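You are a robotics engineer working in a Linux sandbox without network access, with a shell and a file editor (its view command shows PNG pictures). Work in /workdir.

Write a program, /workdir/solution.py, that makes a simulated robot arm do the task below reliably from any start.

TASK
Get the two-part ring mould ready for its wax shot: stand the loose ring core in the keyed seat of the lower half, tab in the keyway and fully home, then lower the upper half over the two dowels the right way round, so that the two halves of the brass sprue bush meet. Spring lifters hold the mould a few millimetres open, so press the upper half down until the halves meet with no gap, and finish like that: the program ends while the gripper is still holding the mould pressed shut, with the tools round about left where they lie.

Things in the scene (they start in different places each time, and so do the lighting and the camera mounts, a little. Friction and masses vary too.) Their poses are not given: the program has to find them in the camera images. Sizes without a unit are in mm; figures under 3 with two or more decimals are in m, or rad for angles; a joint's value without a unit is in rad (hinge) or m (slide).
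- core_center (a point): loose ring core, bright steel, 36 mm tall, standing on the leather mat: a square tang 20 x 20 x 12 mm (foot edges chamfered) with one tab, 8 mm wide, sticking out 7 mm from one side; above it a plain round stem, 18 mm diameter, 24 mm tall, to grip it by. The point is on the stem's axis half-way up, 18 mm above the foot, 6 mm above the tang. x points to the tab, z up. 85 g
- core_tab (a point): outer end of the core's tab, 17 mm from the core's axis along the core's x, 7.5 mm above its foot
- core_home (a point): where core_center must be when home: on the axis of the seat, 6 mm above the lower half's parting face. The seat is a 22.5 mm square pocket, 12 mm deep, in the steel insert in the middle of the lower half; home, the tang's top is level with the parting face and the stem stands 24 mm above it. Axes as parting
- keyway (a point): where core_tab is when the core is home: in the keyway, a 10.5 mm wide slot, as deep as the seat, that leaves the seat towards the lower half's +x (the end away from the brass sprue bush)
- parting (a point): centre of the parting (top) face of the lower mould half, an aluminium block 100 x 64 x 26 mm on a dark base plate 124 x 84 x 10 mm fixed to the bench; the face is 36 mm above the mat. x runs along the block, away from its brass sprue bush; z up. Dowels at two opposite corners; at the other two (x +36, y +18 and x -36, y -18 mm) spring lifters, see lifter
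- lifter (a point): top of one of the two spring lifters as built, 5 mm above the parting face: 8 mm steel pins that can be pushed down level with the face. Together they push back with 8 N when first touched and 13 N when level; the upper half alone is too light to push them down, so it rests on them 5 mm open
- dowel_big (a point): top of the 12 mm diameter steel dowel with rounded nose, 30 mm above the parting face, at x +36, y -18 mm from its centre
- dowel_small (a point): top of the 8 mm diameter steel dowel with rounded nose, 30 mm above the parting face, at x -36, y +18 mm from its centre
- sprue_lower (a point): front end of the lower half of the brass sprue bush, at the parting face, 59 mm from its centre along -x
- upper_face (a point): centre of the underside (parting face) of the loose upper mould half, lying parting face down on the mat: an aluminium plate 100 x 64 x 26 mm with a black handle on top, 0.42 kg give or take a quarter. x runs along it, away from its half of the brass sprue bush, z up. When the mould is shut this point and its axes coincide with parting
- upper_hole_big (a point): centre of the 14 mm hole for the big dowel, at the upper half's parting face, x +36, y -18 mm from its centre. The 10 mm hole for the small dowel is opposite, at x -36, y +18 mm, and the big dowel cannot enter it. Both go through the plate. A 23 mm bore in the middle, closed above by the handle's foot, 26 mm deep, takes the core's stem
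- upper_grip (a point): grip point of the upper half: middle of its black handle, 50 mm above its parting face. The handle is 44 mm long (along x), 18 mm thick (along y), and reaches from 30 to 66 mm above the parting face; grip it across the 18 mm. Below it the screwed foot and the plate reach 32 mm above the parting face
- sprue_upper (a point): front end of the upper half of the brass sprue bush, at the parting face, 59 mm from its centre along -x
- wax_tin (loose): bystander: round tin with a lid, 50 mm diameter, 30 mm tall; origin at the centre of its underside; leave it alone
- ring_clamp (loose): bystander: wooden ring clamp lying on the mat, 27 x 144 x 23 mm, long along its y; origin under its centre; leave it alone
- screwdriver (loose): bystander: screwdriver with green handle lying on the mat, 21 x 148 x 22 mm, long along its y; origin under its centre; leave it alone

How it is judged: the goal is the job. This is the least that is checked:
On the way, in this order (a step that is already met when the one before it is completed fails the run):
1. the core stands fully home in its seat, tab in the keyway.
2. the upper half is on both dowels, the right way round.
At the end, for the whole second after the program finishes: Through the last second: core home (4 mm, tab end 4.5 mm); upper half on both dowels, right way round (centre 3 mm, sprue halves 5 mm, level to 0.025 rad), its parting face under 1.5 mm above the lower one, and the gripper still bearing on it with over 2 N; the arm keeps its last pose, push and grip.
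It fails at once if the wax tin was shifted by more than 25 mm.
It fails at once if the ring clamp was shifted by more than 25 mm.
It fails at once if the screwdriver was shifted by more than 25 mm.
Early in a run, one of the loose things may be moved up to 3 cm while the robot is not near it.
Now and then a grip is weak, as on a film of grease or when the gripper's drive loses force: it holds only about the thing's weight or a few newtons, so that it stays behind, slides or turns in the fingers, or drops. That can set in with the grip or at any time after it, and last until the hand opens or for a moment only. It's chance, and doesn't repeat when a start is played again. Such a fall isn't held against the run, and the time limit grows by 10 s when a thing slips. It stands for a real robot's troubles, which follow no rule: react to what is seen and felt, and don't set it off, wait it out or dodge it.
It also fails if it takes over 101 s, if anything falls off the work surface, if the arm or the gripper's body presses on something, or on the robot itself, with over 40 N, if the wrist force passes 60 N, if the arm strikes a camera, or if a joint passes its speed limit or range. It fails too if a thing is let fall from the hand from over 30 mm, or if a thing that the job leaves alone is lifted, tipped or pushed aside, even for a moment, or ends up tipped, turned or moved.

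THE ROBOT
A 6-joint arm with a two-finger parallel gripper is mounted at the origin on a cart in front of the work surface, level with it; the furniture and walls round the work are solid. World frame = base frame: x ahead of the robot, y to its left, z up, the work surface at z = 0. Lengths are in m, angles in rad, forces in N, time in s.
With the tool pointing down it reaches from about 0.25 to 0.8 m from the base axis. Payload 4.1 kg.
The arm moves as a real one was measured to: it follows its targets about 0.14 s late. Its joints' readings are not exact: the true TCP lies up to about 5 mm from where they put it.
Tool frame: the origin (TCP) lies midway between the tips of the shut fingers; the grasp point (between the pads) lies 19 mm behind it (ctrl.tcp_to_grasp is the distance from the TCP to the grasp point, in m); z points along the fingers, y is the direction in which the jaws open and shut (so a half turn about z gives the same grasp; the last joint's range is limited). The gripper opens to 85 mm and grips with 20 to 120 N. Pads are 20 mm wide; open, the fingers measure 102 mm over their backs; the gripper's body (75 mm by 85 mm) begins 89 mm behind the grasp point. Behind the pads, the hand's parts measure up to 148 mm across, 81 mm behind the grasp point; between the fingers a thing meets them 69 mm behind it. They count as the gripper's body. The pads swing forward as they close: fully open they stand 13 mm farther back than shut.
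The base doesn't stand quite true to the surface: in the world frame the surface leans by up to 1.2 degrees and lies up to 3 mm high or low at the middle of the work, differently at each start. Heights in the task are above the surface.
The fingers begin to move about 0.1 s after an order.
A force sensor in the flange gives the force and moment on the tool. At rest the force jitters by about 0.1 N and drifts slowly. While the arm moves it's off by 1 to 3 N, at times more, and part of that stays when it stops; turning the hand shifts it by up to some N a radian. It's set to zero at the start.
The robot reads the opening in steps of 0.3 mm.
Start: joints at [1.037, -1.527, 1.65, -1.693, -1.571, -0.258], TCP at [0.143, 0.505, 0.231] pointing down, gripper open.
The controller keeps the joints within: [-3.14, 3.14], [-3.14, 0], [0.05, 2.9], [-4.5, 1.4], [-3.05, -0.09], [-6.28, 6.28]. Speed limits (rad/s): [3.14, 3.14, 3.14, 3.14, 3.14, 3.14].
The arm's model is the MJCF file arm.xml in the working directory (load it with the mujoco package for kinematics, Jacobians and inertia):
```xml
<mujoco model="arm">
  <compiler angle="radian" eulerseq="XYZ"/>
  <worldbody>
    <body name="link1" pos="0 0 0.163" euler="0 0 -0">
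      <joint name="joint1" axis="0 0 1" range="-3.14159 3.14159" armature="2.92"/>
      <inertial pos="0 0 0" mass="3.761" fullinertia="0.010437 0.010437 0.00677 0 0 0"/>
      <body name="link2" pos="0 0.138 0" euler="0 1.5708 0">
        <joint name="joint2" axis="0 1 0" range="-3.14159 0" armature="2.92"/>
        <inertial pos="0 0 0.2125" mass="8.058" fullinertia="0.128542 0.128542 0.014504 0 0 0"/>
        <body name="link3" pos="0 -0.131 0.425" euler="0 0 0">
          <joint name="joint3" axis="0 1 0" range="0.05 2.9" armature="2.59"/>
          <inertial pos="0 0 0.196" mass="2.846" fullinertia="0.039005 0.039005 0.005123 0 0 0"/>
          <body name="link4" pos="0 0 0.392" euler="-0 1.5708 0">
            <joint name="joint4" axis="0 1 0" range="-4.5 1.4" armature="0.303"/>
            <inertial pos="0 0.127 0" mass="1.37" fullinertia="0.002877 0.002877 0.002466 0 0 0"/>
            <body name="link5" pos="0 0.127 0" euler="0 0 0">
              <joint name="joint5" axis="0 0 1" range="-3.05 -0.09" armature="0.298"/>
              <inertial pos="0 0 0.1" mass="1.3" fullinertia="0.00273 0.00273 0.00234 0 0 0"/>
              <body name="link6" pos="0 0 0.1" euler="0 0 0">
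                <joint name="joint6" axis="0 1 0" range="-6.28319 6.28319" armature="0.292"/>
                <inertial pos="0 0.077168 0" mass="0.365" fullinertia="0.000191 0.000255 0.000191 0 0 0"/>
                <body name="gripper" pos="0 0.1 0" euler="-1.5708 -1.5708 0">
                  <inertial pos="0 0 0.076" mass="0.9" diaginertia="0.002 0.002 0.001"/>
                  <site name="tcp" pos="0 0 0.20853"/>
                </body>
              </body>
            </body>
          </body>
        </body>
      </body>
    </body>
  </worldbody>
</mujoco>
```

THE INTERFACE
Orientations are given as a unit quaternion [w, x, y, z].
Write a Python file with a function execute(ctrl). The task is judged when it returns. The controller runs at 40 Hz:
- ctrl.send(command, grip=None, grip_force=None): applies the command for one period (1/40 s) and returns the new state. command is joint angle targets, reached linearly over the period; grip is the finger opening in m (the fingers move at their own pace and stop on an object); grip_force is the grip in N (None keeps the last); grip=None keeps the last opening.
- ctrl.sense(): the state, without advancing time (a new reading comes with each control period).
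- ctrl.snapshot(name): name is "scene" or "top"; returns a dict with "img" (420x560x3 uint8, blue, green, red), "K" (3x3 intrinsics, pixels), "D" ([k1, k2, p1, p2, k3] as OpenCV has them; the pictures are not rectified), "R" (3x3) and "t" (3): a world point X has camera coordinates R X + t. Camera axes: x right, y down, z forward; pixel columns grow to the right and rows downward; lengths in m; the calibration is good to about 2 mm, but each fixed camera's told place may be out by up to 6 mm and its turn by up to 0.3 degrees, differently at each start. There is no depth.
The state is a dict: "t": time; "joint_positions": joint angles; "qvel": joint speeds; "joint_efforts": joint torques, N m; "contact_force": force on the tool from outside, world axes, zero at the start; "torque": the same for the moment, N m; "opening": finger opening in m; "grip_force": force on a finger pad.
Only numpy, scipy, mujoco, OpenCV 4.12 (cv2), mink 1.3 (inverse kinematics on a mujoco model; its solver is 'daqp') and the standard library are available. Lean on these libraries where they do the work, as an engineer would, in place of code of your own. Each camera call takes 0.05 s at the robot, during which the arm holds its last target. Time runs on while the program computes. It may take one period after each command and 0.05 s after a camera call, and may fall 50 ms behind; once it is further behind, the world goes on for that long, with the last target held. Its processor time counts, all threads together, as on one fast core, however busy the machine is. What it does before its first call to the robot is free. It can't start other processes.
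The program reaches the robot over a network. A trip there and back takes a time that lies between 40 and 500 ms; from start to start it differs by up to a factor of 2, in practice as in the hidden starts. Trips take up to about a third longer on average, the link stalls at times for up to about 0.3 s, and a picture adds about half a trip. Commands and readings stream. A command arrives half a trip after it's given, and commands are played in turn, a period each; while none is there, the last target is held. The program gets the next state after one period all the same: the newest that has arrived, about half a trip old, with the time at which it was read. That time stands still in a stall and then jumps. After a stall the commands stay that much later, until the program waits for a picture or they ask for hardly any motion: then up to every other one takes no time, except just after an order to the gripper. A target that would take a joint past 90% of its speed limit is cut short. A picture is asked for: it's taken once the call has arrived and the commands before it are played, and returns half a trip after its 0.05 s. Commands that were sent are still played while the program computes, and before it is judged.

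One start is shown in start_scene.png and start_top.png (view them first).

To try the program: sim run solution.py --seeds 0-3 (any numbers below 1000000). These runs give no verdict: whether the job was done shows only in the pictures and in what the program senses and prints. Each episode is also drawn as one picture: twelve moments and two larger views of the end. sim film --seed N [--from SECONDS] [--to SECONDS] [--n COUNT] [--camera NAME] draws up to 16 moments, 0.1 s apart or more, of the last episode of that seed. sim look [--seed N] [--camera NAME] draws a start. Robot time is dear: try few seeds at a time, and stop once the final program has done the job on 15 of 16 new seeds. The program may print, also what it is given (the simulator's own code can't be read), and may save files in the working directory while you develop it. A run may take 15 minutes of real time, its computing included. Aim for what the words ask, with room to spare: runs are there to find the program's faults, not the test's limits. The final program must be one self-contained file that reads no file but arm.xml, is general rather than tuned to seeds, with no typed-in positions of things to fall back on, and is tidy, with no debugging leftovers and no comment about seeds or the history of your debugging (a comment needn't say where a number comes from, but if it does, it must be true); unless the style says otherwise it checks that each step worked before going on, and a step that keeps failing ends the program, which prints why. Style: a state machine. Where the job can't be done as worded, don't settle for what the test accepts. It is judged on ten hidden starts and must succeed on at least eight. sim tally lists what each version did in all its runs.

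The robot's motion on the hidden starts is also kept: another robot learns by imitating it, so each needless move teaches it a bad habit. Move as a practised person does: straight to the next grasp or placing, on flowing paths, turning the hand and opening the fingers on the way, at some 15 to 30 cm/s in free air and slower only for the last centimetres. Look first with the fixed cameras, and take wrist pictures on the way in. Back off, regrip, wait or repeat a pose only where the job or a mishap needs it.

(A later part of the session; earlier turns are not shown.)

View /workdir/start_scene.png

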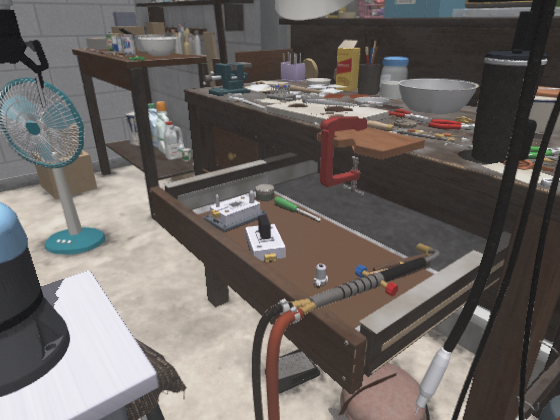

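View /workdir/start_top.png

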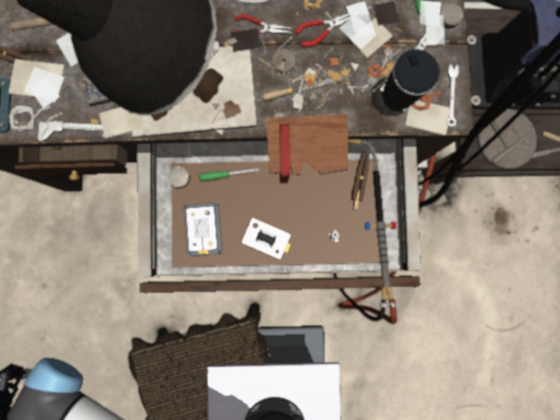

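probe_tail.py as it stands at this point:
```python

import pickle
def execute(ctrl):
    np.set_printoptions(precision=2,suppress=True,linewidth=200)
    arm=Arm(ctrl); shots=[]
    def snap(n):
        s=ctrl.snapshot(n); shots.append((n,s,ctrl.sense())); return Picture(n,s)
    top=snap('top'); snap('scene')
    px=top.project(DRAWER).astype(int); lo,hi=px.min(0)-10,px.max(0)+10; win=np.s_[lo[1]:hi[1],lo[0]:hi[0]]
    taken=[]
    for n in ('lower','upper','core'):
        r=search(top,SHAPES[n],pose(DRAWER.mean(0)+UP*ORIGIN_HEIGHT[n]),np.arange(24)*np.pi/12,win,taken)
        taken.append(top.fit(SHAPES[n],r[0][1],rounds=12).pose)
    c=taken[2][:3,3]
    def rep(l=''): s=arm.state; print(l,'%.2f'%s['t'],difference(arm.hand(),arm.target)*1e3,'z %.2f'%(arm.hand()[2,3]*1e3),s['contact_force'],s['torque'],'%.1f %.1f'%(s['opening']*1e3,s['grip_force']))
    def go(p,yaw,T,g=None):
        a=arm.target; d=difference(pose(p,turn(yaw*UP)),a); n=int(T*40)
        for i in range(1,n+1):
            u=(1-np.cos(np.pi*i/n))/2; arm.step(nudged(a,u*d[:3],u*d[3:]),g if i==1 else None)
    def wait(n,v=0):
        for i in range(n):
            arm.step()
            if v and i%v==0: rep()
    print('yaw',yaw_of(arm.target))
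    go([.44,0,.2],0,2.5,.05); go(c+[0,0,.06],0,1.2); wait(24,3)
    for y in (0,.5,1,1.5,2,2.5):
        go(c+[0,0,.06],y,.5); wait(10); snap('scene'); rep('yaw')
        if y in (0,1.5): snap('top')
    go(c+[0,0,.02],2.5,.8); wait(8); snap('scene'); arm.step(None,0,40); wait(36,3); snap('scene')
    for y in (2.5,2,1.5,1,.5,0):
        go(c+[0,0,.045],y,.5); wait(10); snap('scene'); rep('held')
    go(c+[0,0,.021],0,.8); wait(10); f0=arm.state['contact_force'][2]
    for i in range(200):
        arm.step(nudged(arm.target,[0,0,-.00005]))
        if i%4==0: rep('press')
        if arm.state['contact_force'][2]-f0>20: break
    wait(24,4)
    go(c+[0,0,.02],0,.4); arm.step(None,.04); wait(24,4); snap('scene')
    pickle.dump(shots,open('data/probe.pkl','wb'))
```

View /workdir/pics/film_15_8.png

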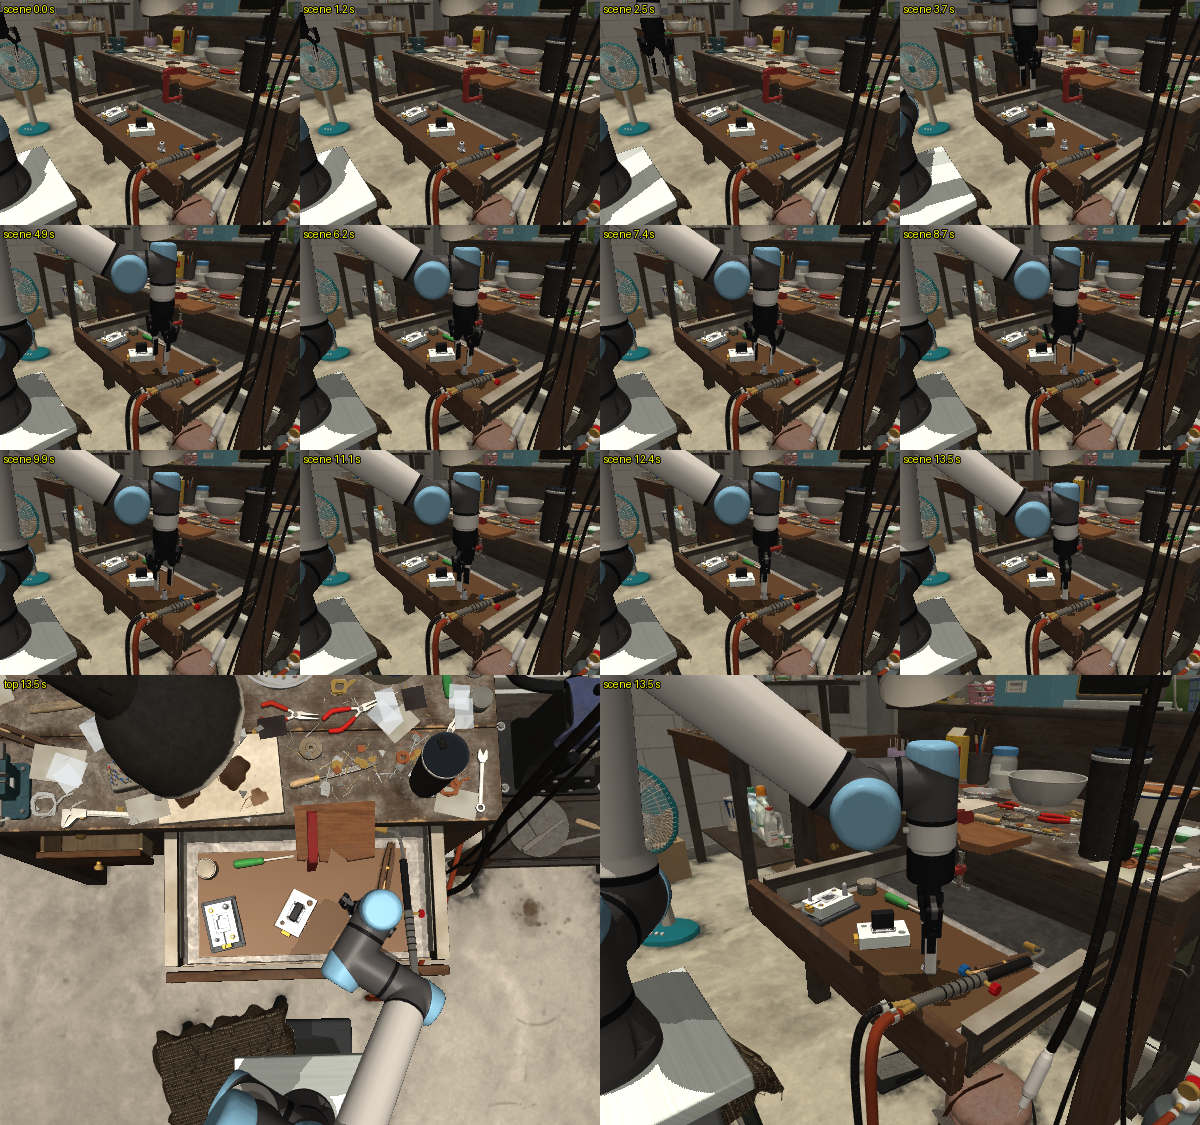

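```bash
cd /workdir; p=$(sim film --seed 8 --from 0.5 --to 4.25 --n 16 --camera top | grep -o '/workdir.*png'); cp $p pics/a.png
```

View /workdir/pics/a.png

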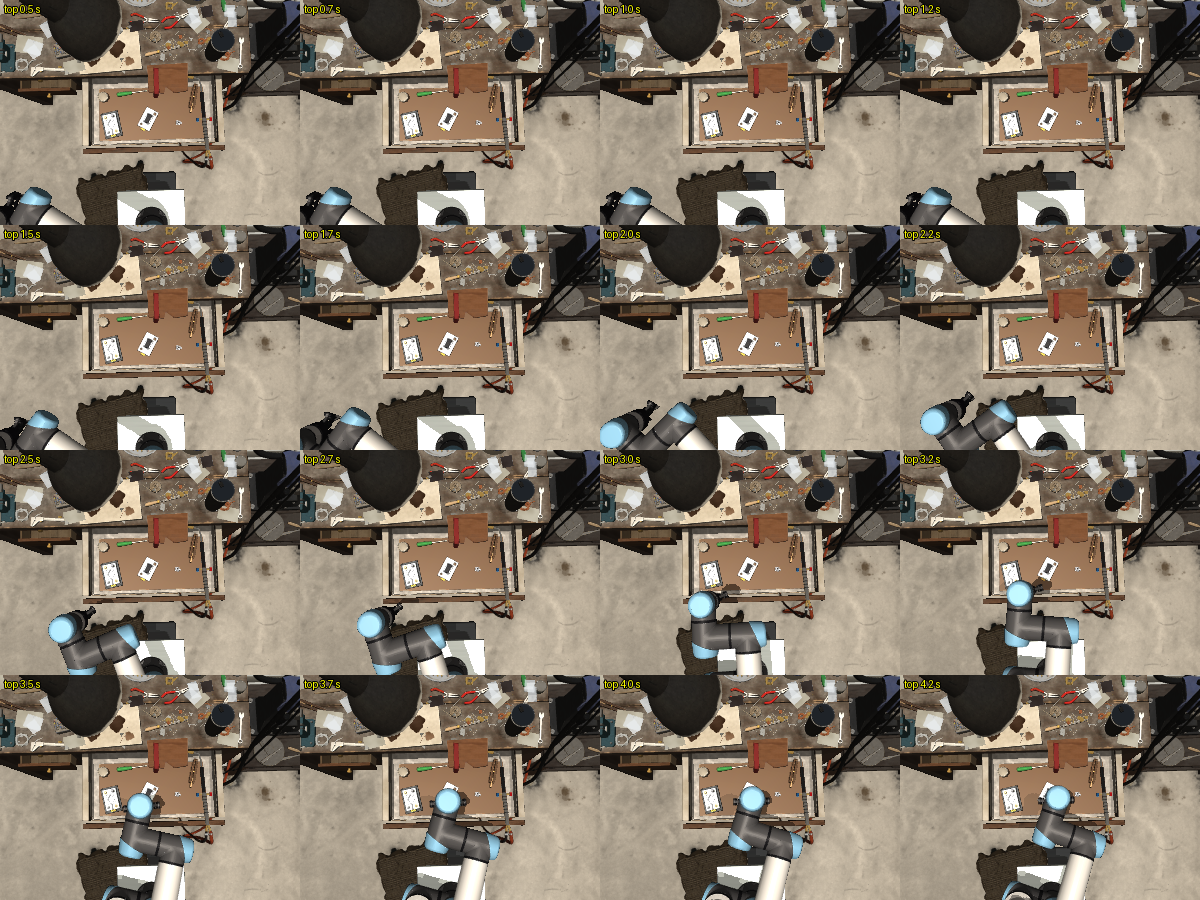

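```bash
cd /workdir; python - <<'E'
s=open('probe_tail.py').read()
s=s.replace("go([.44,0,.2],0,2.5,.05); go","go([.44,0,.2],0,2.5,.05); top=snap('top'); c=search(top,SHAPES['core'],taken[2],[0],top.window(SHAPES['core'],taken[2],20))[0][1][:3,3]; print(c,taken[2][:3,3]); go")
s=s.replace("    go(c+[0,0,.021],0,.8)","    pickle.dump(shots,open('data/probe.pkl','wb'))\n    go(c+[0,0,.021],0,.8)").replace("wait(10); snap","wait(14); snap").replace("wait(24,3)","wait(4)").replace(">20:",">12:")
open('probe_tail.py','w').write(s)
E
cat src/a_vision.py src/b_arm.py probe_tail.py > probe.py; sim run probe.py --seeds 8; python - <<'E'
import pickle,cv2,numpy as np
S=pickle.load(open('data/probe.pkl','rb'))
ims=[cv2.resize(s['img'][200:300,275:350],None,fx=5,fy=5,interpolation=cv2.INTER_CUBIC) for n,s,_ in S if n=='scene'][1:16]
cv2.imwrite('pics/a.png',np.vstack([np.hstack(ims[i*5:i*5+5]) for i in range(len(ims)//5)]+([np.hstack(ims[-5:])] if len(ims)%5 else [])))
E
```

View /workdir/pics/a.png

```text
seed 8: ran (28.65 s, 0.27 s of it while the program computed)
  peaks (forces smoothed over 0.04 s; joint_speed as a share of its limit): {'wrist_N': 18.75, 'joint_speed': 0.44}
  printed:
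    yaw 1.2949716736233612
    [ 0.49 -0.14  0.  ] [ 0.47 -0.14  0.  ]
    yaw 6.07 [ 0.01 -0.03  0.02 -0.04 -0.03 -0.03] z 60.02 [-2.07  7.41 -0.21] [ 0.02 -0.02 -0.09] 50.2 0.0
    yaw 7.66 [  0.03   0.     0.03  -0.04  -0.06 -17.75] z 60.03 [-2.52  5.57  0.27] [ 0.01  0.   -0.08] 50.2 0.0
    yaw 8.87 [ -0.01   0.02  -0.02   0.01   0.05 -19.8 ] z 59.98 [-0.94  3.2  -0.13] [ 0.   -0.01 -0.06] 50.2 0.0
    yaw 10.03 [  0.01  -0.01   0.01   0.01  -0.   -32.7 ] z 60.01 [ 0.32  0.17 -0.04] [0.01 0.   0.  ] 50.2 0.0
    yaw 11.59 [  -0.01   -0.     -0.02    0.01    0.04 -138.32] z 59.98 [3.08 0.23 1.02] [ 0.01 -0.01  0.05] 50.2 0.0
    yaw 12.78 [  0.01   0.     0.02  -0.    -0.05 -21.24] z 60.03 [ 6.75  1.44 -0.05] [ 0.02 -0.01  0.12] 50.2 0.0
     14.53 [-0.01  0.01  0.02  0.02  0.01 -0.  ] z 20.02 [7.3  0.44 0.4 ] [ 0.   -0.01  0.12] 50.2 0.0
     14.61 [-0.01  0.01  0.01  0.    0.03  0.01] z 20.01 [7.19 0.67 0.19] [ 0.02 -0.01  0.12] 50.2 0.0
     14.67 [-0.   -0.    0.01  0.01  0.01 -0.01] z 20.01 [7.24 0.42 0.52] [ 0.01 -0.01  0.12] 50.2 0.0
     14.75 [ 0.01 -0.    0.01 -0.   -0.01  0.02] z 20.01 [7.22 0.55 0.1 ] [ 0.01 -0.01  0.13] 50.2 0.0
     14.83 [-0.   -0.01 -0.    0.    0.   -0.01] z 20.00 [7.2  0.52 0.14] [ 0.01 -0.01  0.13] 43.9 0.0
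     14.90 [ 0.   -0.01  0.    0.04 -0.03 -0.04] z 20.01 [7.32 0.72 0.13] [ 0.01 -0.01  0.12] 34.3 0.0
     14.98 [ 0.01  0.    0.01 -0.01 -0.04 -0.  ] z 20.01 [7.72 1.28 0.33] [ 0.18 -0.11  0.12] 21.5 0.2
     15.05 [ 0.22 -0.15  0.27 -0.47 -0.68 -0.01] z 20.27 [6.93 0.77 3.87] [0.08 0.11 0.12] 14.5 40.9
     15.13 [ 0.22 -0.15  0.27 -0.44 -0.67  0.02] z 20.27 [6.84 0.42 4.1 ] [0.03 0.1  0.11] 14.5 41.0
     15.21 [ 0.2  -0.14  0.26 -0.42 -0.62 -0.01] z 20.26 [6.83 0.36 4.  ] [0.03 0.09 0.12] 14.5 41.0
     15.28 [ 0.22 -0.12  0.26 -0.42 -0.67  0.04] z 20.26 [7.16 0.47 4.09] [0.03 0.1  0.12] 14.5 41.0
     15.35 [ 0.2  -0.12  0.25 -0.41 -0.6   0.02] z 20.25 [6.88 0.52 4.19] [0.03 0.09 0.11] 14.5 41.0
    held 16.62 [ 0.05 -0.03 -0.71 -0.12 -0.16 -0.  ] z 44.29 [ 6.96  1.14 -1.44] [0.03 0.   0.13] 14.5 40.6
    held 17.82 [-0.06  0.03 -0.07  0.11  0.17 16.71] z 44.93 [ 4.2  -0.43 -1.89] [ 0.03 -0.03  0.07] 14.5 40.6
    held 19.03 [-0.06  0.02 -0.07  0.08  0.2  17.24] z 44.93 [ 1.31 -0.97 -1.38] [ 0.03 -0.03  0.02] 14.5 40.6
    held 20.24 [-0.06  0.04 -0.1   0.13  0.22 18.11] z 44.90 [-0.23  1.33 -1.95] [ 0.02 -0.02 -0.03] 14.5 40.6
    held 21.43 [-0.04  0.03 -0.03  0.05  0.13 17.71] z 44.97 [-2.03  4.57 -1.29] [ 0.01 -0.01 -0.08] 14.5 40.6
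    held 22.64 [-0.05  0.03 -0.07  0.13  0.16 19.82] z 44.93 [-1.45  6.18 -1.73] [ 0.01 -0.01 -0.08] 14.5 40.6
    press 24.06 [-0.12  0.04  0.96  0.23  0.39 -0.07] z 21.91 [-1.4   6.32 -1.25] [ 0.02 -0.01 -0.07] 14.5 40.6
    press 24.17 [-0.1   0.04  0.38  0.19  0.32 -0.01] z 21.13 [-1.56  6.42 -0.65] [ 0.02  0.   -0.07] 14.5 40.6
    press 24.27 [-0.06  0.04  0.43  0.13  0.2   0.  ] z 20.98 [-1.7   6.53 -0.66] [ 0.02  0.   -0.08] 14.5 40.6
    press 24.38 [-0.05  0.04  0.55  0.11  0.16 -0.01] z 20.90 [-1.97  6.96 -0.89] [ 0.02  0.   -0.08] 14.5 40.6
    press 24.48 [-0.04  0.04  0.6   0.1   0.15  0.02] z 20.75 [-1.46  6.82 -0.32] [ 0.02 -0.   -0.09] 14.5 40.6
    press 24.57 [-0.07  0.04  0.61  0.12  0.19 -0.01] z 20.56 [-1.69  6.73 -0.16] [ 0.02  0.   -0.08] 14.5 40.6
    press 24.68 [-0.04  0.03  0.61  0.05  0.14  0.03] z 20.36 [-1.52  6.64  0.55] [ 0.07  0.   -0.07] 14.5 40.7
    press 24.77 [ 0.01  0.01  0.72  0.02 -0.05 -0.01] z 20.27 [-1.98  6.94  2.64] [ 0.14  0.08 -0.08] 14.5 40.9
    press 24.87 [ 0.15 -0.06  0.86 -0.22 -0.44  0.03] z 20.21 [-2.23  7.36  4.78] [ 0.22  0.17 -0.08] 14.5 41.1
    press 24.95 [ 0.24 -0.1   1.03 -0.36 -0.73  0.02] z 20.18 [-2.51  7.58  6.76] [ 0.27  0.26 -0.07] 14.5 41.2
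    press 25.07 [ 0.39 -0.17  1.16 -0.65 -1.21  0.06] z 20.11 [-2.84  8.26  9.89] [ 0.36  0.39 -0.08] 14.5 41.5
     25.18 [ 0.5  -0.27  1.28 -0.91 -1.58  0.08] z 20.08 [-3.24  8.63 12.38] [ 0.42  0.5  -0.09] 14.5 41.7
     25.27 [ 0.57 -0.32  1.21 -1.06 -1.84  0.05] z 20.01 [-3.39  8.79 14.45] [ 0.47  0.59 -0.08] 14.5 41.9
     25.37 [ 0.69 -0.37  1.16 -1.27 -2.2   0.06] z 19.97 [-3.83  8.5  17.06] [ 0.53  0.7  -0.08] 14.5 42.1
     25.48 [ 0.8  -0.39  1.15 -1.5  -2.53  0.15] z 19.96 [-4.26  8.76 18.19] [ 0.56  0.75 -0.08] 14.5 42.3
     25.57 [ 0.83 -0.45  1.15 -1.57 -2.65  0.1 ] z 19.95 [-4.48  8.53 18.66] [ 0.59  0.79 -0.07] 14.5 42.3
     25.68 [ 0.83 -0.43  1.16 -1.55 -2.68  0.14] z 19.96 [-4.65  8.56 18.84] [ 0.6   0.81 -0.08] 14.5 42.3
     26.06 [ 0.83 -0.43 -0.06 -1.56 -2.65  0.09] z 19.94 [-4.54  8.61 18.59] [ 0.57  0.77 -0.08] 14.5 42.3
     26.28 [ 0.58 -0.36  0.08 -1.17 -1.85  0.02] z 20.09 [-1.75  6.9   8.79] [-0.01  0.03 -0.08] 14.5 41.4
     26.39 [ 0.57 -0.36  0.13 -1.11 -1.74 -0.01] z 20.13 [-1.03  6.64  7.93] [-0.12 -0.1  -0.09] 14.5 41.4
     26.49 [ 0.45 -0.34  0.21 -0.97 -1.39 -0.03] z 20.21 [-0.54  6.83  4.8 ] [-0.18 -0.21 -0.08] 14.5 41.1
     26.59 [ 0.32 -0.23  0.26 -0.64 -0.97 -0.02] z 20.26 [-1.31  6.7   1.59] [-0.07 -0.08 -0.09] 14.9 34.1
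     26.69 [ 0.02 -0.    0.02 -0.03 -0.08 -0.01] z 20.02 [-1.49  6.84 -0.03] [ 0.03 -0.   -0.09] 29.1 0.0
seed 8 drawn, picture: /workdir/pics/film_16_8.png
1 run
```

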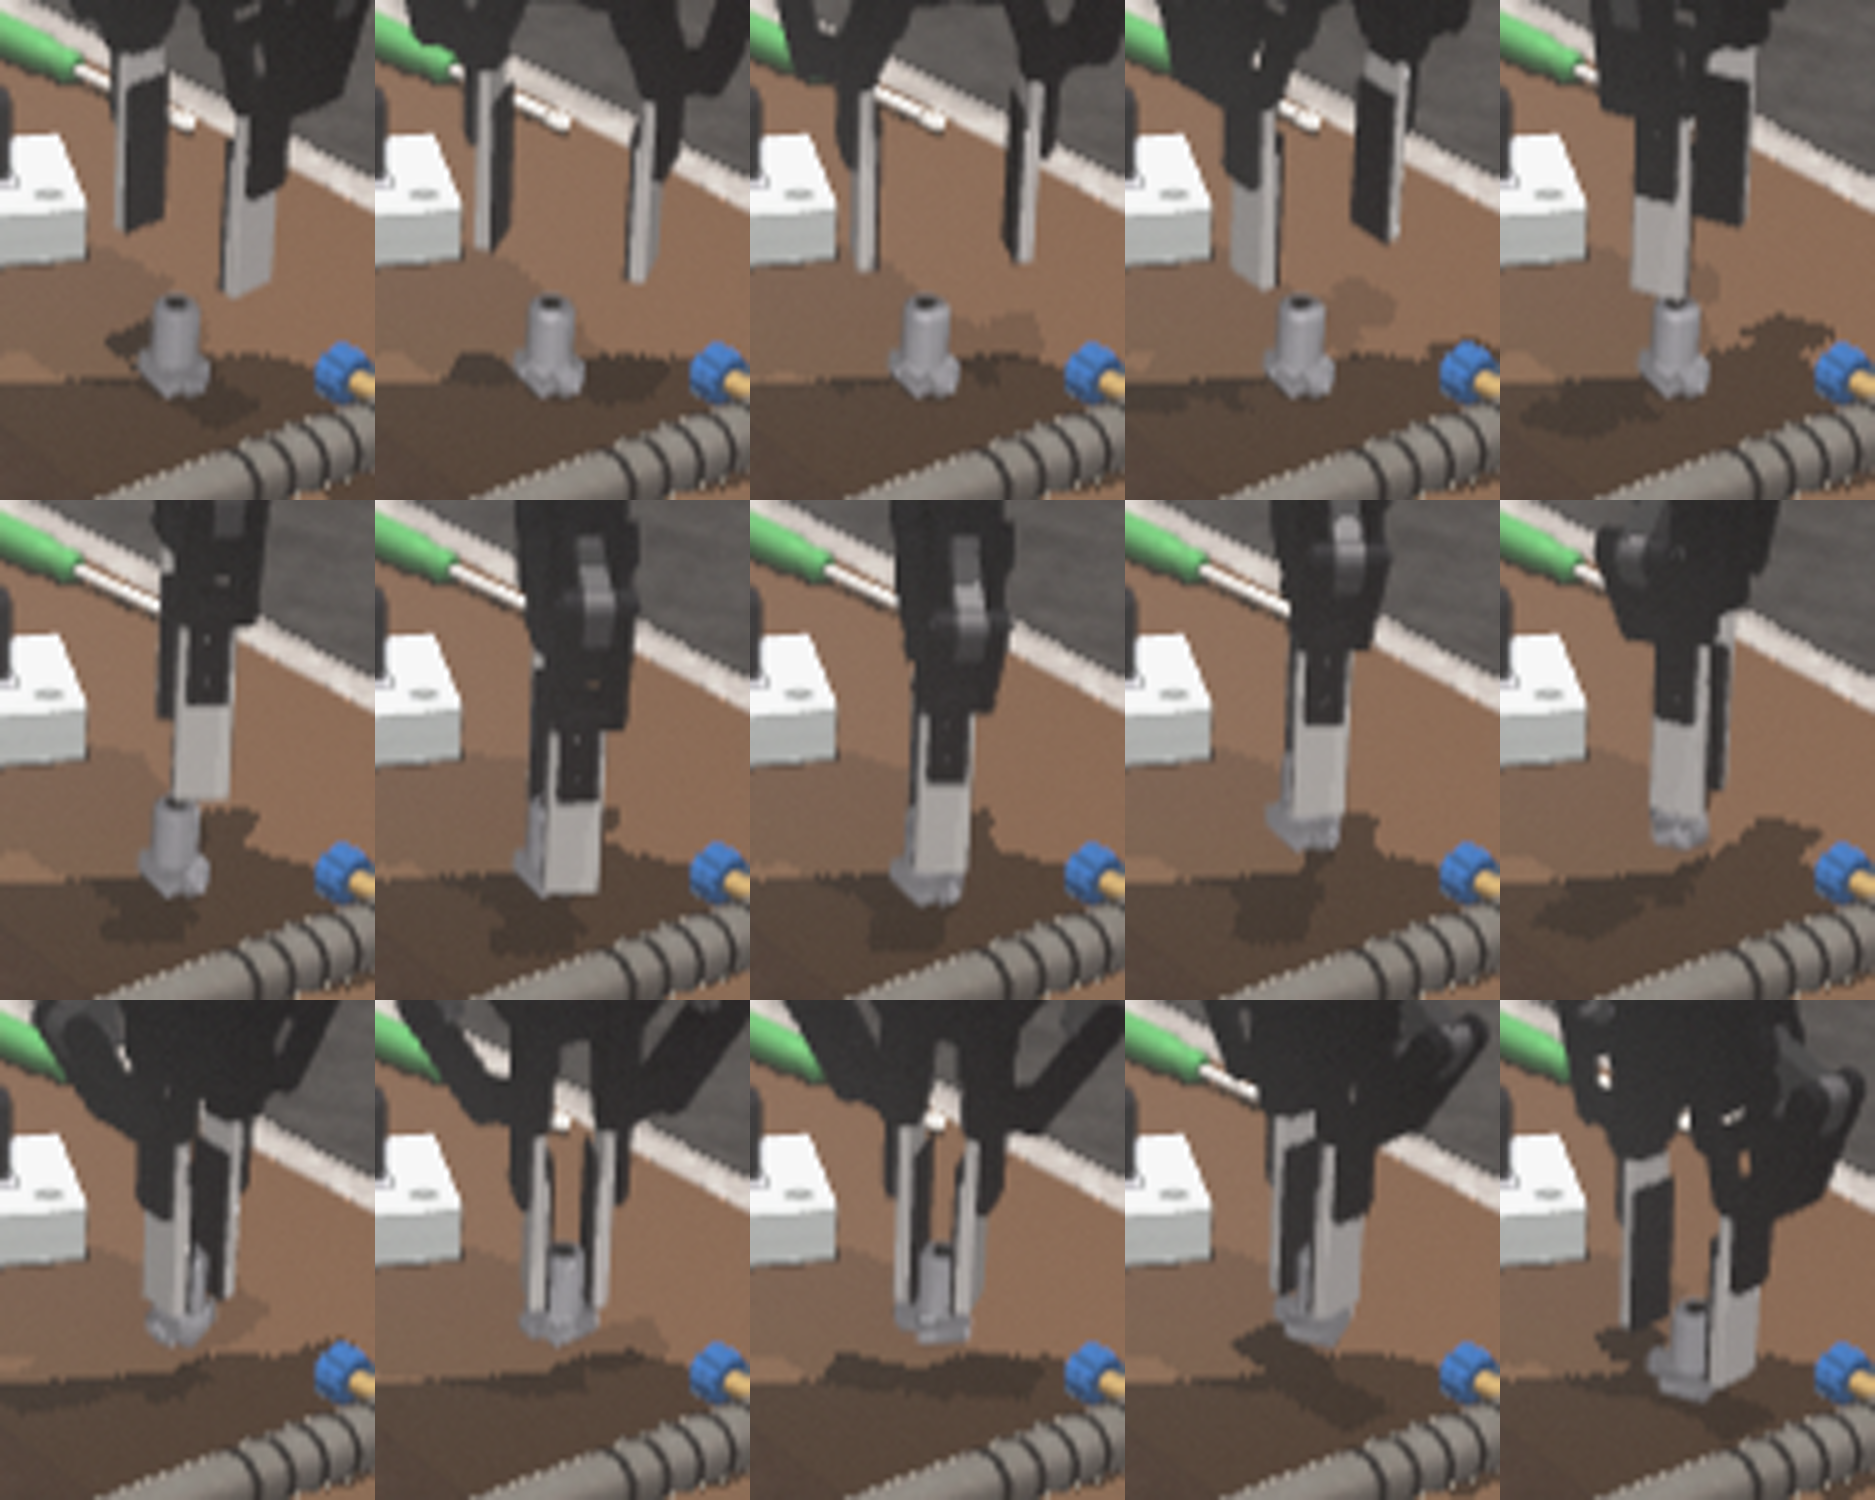

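```bash
cd /workdir; cat > t3.py <<'E'
exec(open('common.py').read()); exec(open('src/b_arm.py').read())
S=pickle.load(open('data/probe.pkl','rb'))
class C: 
    def sense(s): return S[0][2]
arm=Arm(C())
V=[(Picture(n,s),arm.hand(st['joint_positions']),st['opening']*1e3) for n,s,st in S if n=='scene'][1:]
def mk(P,op,eye):
    gap=op+P['g'] if op>20 else P['gc']
    sh=Shape(.5); z=56.9-np.sqrt(57.1**2-(gap/2-4.9)**2)
    for s in (-1,1):
        y=gap/2; near=s*eye[1]*1e3>y
        for i,(n,w,t,z0,z1) in enumerate((('pad',P['pw'],P['pt'],P['p0'],P['pl']),('plate',P['w'],P['t'],0,P['l']),('br',P['bw'],P['bt'],P['b0'],P['l']))):
            sh.box(5+i if near else 1.9-.1*i,(n,s),-w,w,*sorted((s*y,s*(y+t))),z+z0,z+z1); y+=t
    return sh
P=dict(g=0,gc=18,pw=10,pt=2,p0=0,pl=62,w=10,t=6,l=72,bw=7,bt=8,b0=38)
ROUGH_COLOURS.update({(n,s):c for s in(-1,1) for n,c in dict(pad=(45,)*3,br=(40,)*3,plate=(165,)*3).items()})
eye=lambda p,h:h[:3,:3].T@(p.eye-h[:3,3])
st=[]
for p,h,o in V:
    sh=mk(P,o,eye(p,h)); r=search(p,sh,h,[0],p.window(sh,h,12))[0]; a=r[1].copy(); a[:3,3]=p.eye+unit(a[:3,3]-p.eye)*np.linalg.norm(h[:3,3]-p.eye)
    f=p.fit(sh,a,''); st.append(f.pose); print(o,round(r[0],2),f.axes@difference(f.pose,h)*1e3,round(f.misfit,2))
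def ev(P): return np.mean([p.fit(mk(P,o,eye(p,h)),a,'',rounds=3).misfit for (p,h,o),a in zip(V,st)])
b=ev(P)
for d in (1,1,.5,.5):
    for k in P:
        for s in (d,-d):
            while (e:=ev({**P,k:P[k]+s}))<b-2e-4: b=e;P[k]+=s
    print(b,P)
ims=[]
for (p,h,o),a in zip(V,st):
    sh=mk(P,o,eye(p,h));f=p.fit(sh,a,''); print(o,f.axes@difference(f.pose,h)*1e3,round(f.misfit,2)); ims.append(show(p,sh,f,30,4))
cv2.imwrite('pics/a.png',np.vstack([np.hstack([ims[i],ims[j]]) for i,j in ((0,1),(2,3),(5,11),(13,14))]))
E
export OMP_NUM_THREADS=1 OPENBLAS_NUM_THREADS=1; python t3.py
```

View /workdir/pics/a.png

```text
50.17 0.47 [ 5.21 -2.01] 0.3
50.17 0.44 [ 5.1  -2.87] 0.38
50.17 0.44 [ 4.82 -2.55] 0.37
50.17 0.48 [ 4.7  -2.23] 0.27
50.17 0.52 [ 5.49 -1.9 ] 0.29
50.17 0.52 [ 4.85 -5.33] 0.22
50.17 0.52 [ 4.96 -2.98] 0.25
14.532 0.58 [ 5.01 -8.26] 0.22
14.532 0.51 [ 4.78 -7.8 ] 0.23
14.532 0.5 [ 5.5  -3.53] 0.31
14.532 0.44 [5.28 2.02] 0.51
14.532 0.36 [  5.88 -15.66] 0.62
14.532 0.34 [3.25 5.26] 0.62
14.532 0.45 [4.24 0.27] 0.43
40.135999999999996 0.46 [ 5.62 -2.  ] 0.33
0.24817617442231782 {'g': -1, 'gc': 14, 'pw': 9, 'pt': 2, 'p0': -1, 'pl': 62, 'w': 8, 't': 6, 'l': 71, 'bw': 6, 'bt': 6, 'b0': 41}
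0.23741521559897602 {'g': -1, 'gc': 14, 'pw': 9, 'pt': 2, 'p0': 0, 'pl': 61, 'w': 8, 't': 6, 'l': 71, 'bw': 7, 'bt': 5, 'b0': 41}
0.233583625561595 {'g': -1, 'gc': 14, 'pw': 9.5, 'pt': 2, 'p0': 0, 'pl': 61, 'w': 8, 't': 6, 'l': 71, 'bw': 7, 'bt': 5.5, 'b0': 41}
0.23318794988409813 {'g': -1, 'gc': 14, 'pw': 9.5, 'pt': 2, 'p0': -0.5, 'pl': 61, 'w': 8, 't': 6, 'l': 71, 'bw': 7, 'bt': 5.5, 'b0': 41}
50.17 [ 4.73 -2.22] 0.14
50.17 [ 4.82 -2.61] 0.22
50.17 [ 4.74 -2.66] 0.26
50.17 [ 4.89 -2.5 ] 0.15
50.17 [ 5.04 -2.46] 0.15
50.17 [ 4.66 -2.91] 0.17
50.17 [ 5.06 -2.42] 0.19
14.532 [ 4.95 -3.7 ] 0.22
14.532 [ 4.57 -3.32] 0.21
14.532 [ 5.18 -2.82] 0.17
14.532 [ 4.74 -1.06] 0.23
14.532 [  5.46 -13.04] 0.39
14.532 [4.54 2.73] 0.37
14.532 [ 4.86 -1.91] 0.2
40.135999999999996 [ 5.03 -2.19] 0.15
```

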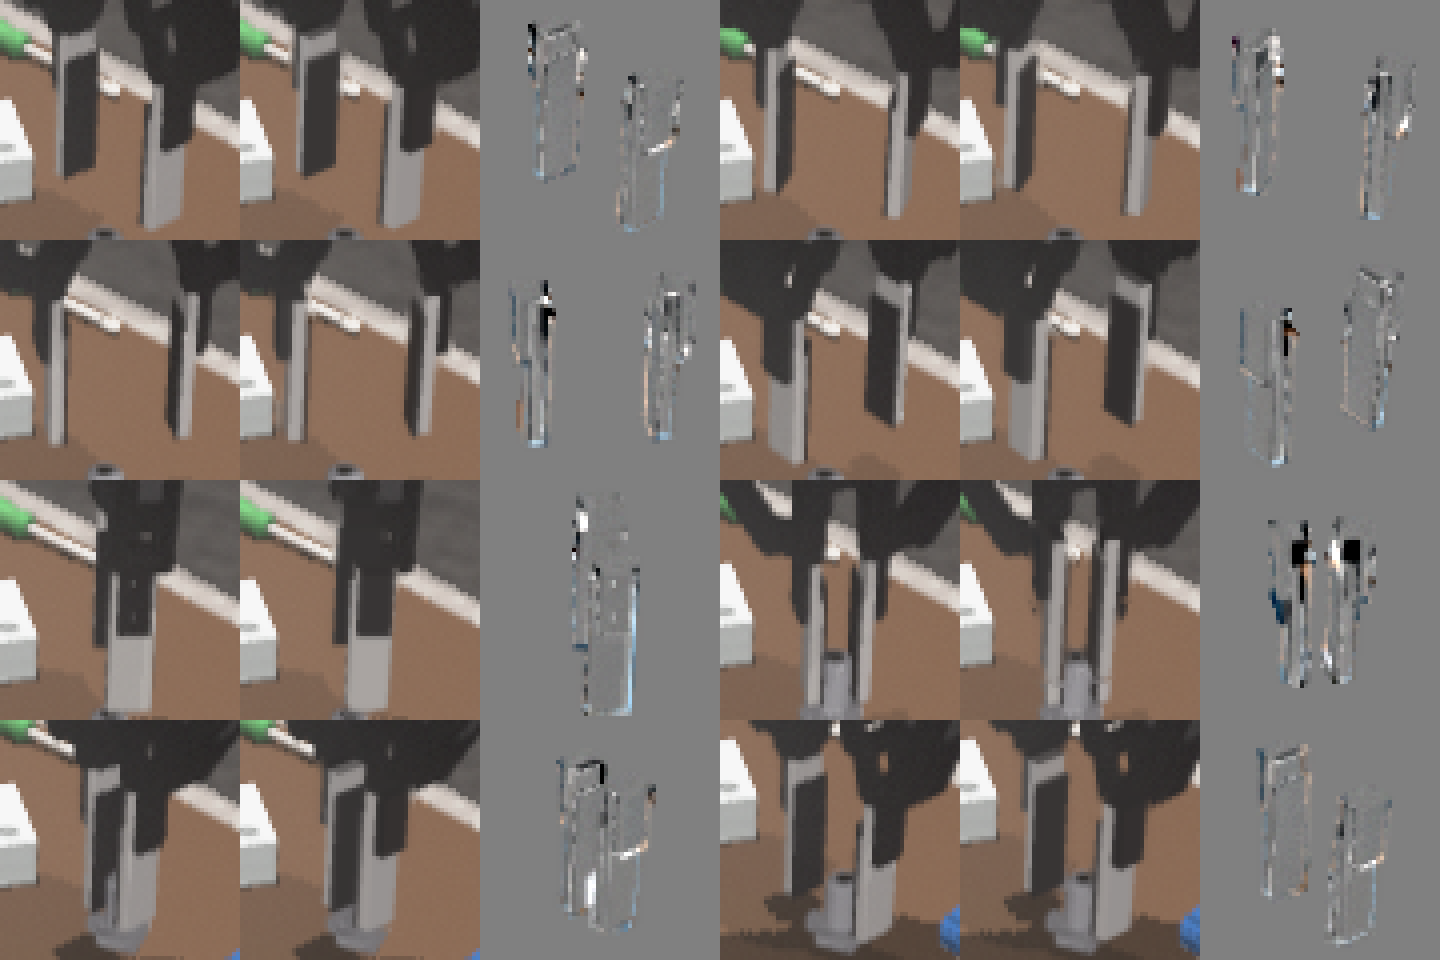

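```bash
cd /workdir; cat > t3.py <<'E'
exec(open('common.py').read()); exec(open('src/b_arm.py').read())
S=pickle.load(open('data/probe.pkl','rb'))
class C: 
    def sense(s): return S[0][2]
arm=Arm(C())
V=[(Picture(n,s),arm.hand(st['joint_positions']),st['opening']*1e3) for n,s,st in S if n=='scene'][1:]
def mk(P,op,eye):
    gap=op+P['g'] if op>20 else P['gc']; top=op+P['g'] if op>20 else P['gt']
    sh=Shape(.5); z=56.9-np.sqrt(57.1**2-(op/2-4.9)**2)
    for s in (-1,1):
        y=0; near=s*eye[1]*1e3>gap/2
        for i,(n,w,t,z0,z1) in enumerate((('pad',P['pw'],P['pt'],P['p0'],P['pl']),('plate',P['w'],P['t'],P['t0'],P['l']),('br',P['bw'],P['bt'],P['b0'],P['l']))):
            r=lambda h:rectangle(-w,w,*sorted(s*(y+np.array([0,t])+(gap+(top-gap)*h/70)/2)),z+h)
            sh.loft(5+i if near else 1.9-.1*i,(n,s),r(z0),r(z1)); y+=t
    if op<20:
        sh.loft(2,'stem',circle(P['cx'],0,9,-6),circle(P['cx'],0,9,17)); sh.loft(1,'stem',circle(P['cx'],0,12,-16),circle(P['cx'],0,12,-6))
    return sh
P=dict(t0=0,g=0,gc=17,gt=14,pw=10,pt=2,p0=0,pl=61,w=9,t=6,l=71,bw=7,bt=5.5,b0=41,cx=3)
eye=lambda p,h:h[:3,:3].T@(p.eye-h[:3,3])
st=[]
for p,h,o in V:
    f=p.fit(mk(P,o,eye(p,h)),h,'',rounds=1); st.append(nudged(h,(np.array([4.9,-2.6])*1e-3@f.axes)[:3]))
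def ev(P): return np.mean([p.fit(mk(P,o,eye(p,h)),a,'',rounds=3).misfit for (p,h,o),a in zip(V,st)])
b=ev(P)
for d in (1,1,.5,.5,.25):
    for k in P:
        for s in (d,-d):
            while (e:=ev({**P,k:P[k]+s}))<b-2e-4: b=e;P[k]+=s
    print(b,P)
ims=[]
for (p,h,o),a in zip(V,st):
    sh=mk(P,o,eye(p,h));f=p.fit(sh,nudged(a,[.001,0,.0015]),''); print(o,f.axes@difference(f.pose,h)*1e3,round(f.misfit,2),np.sqrt(np.diag(f.covariance))*1e3); ims.append(show(p,sh,f,30,4))
cv2.imwrite('pics/a.png',np.vstack([np.hstack([ims[i],ims[j]]) for i,j in ((0,1),(2,3),(5,11),(13,14))]))
E
export OMP_NUM_THREADS=1 OPENBLAS_NUM_THREADS=1; python t3.py
```

```text
0.18126911181601965 {'t0': 0, 'g': -1, 'gc': 13, 'gt': 14, 'pw': 9, 'pt': 2, 'p0': 0, 'pl': 61, 'w': 9, 't': 6, 'l': 72, 'bw': 7, 'bt': 5.5, 'b0': 42, 'cx': 3}
0.18126911181601965 {'t0': 0, 'g': -1, 'gc': 13, 'gt': 14, 'pw': 9, 'pt': 2, 'p0': 0, 'pl': 61, 'w': 9, 't': 6, 'l': 72, 'bw': 7, 'bt': 5.5, 'b0': 42, 'cx': 3}
0.17971016466298514 {'t0': 0, 'g': -1, 'gc': 13.5, 'gt': 14, 'pw': 9.5, 'pt': 2, 'p0': 0, 'pl': 61, 'w': 8.5, 't': 6, 'l': 72, 'bw': 7, 'bt': 5.5, 'b0': 42, 'cx': 3}
0.17928393488327105 {'t0': 0, 'g': -1, 'gc': 13.5, 'gt': 14, 'pw': 9.5, 'pt': 2, 'p0': 0, 'pl': 60.5, 'w': 8.5, 't': 6, 'l': 72, 'bw': 7, 'bt': 5.5, 'b0': 42, 'cx': 3}
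0.17807287007254555 {'t0': 0, 'g': -1, 'gc': 13.5, 'gt': 14, 'pw': 9.5, 'pt': 2, 'p0': 0, 'pl': 60.5, 'w': 8.5, 't': 5.75, 'l': 72.25, 'bw': 7, 'bt': 5.5, 'b0': 42, 'cx': 3}
50.17 [ 4.75 -1.83] 0.13 [0.19 0.2 ]
50.17 [ 4.81 -1.77] 0.21 [0.19 0.21]
50.17 [ 4.73 -2.5 ] 0.25 [0.19 0.22]
50.17 [ 4.82 -1.94] 0.15 [0.19 0.2 ]
50.17 [ 5.11 -1.85] 0.16 [0.19 0.2 ]
50.17 [ 4.66 -1.83] 0.17 [0.19 0.21]
50.17 [ 5.06 -2.06] 0.18 [0.2  0.21]
14.532 [ 5.18 -1.6 ] 0.16 [0.2  0.22]
14.532 [ 4.98 -1.76] 0.18 [0.19 0.21]
14.532 [ 5.05 -2.  ] 0.17 [0.19 0.21]
14.532 [ 4.75 -2.04] 0.17 [0.19 0.21]
14.532 [ 4.85 -2.43] 0.23 [0.19 0.22]
14.532 [ 5.01 -2.17] 0.22 [0.19 0.21]
14.532 [ 4.98 -2.  ] 0.16 [0.19 0.2 ]
40.135999999999996 [ 5.06 -1.8 ] 0.15 [0.19 0.2 ]
```

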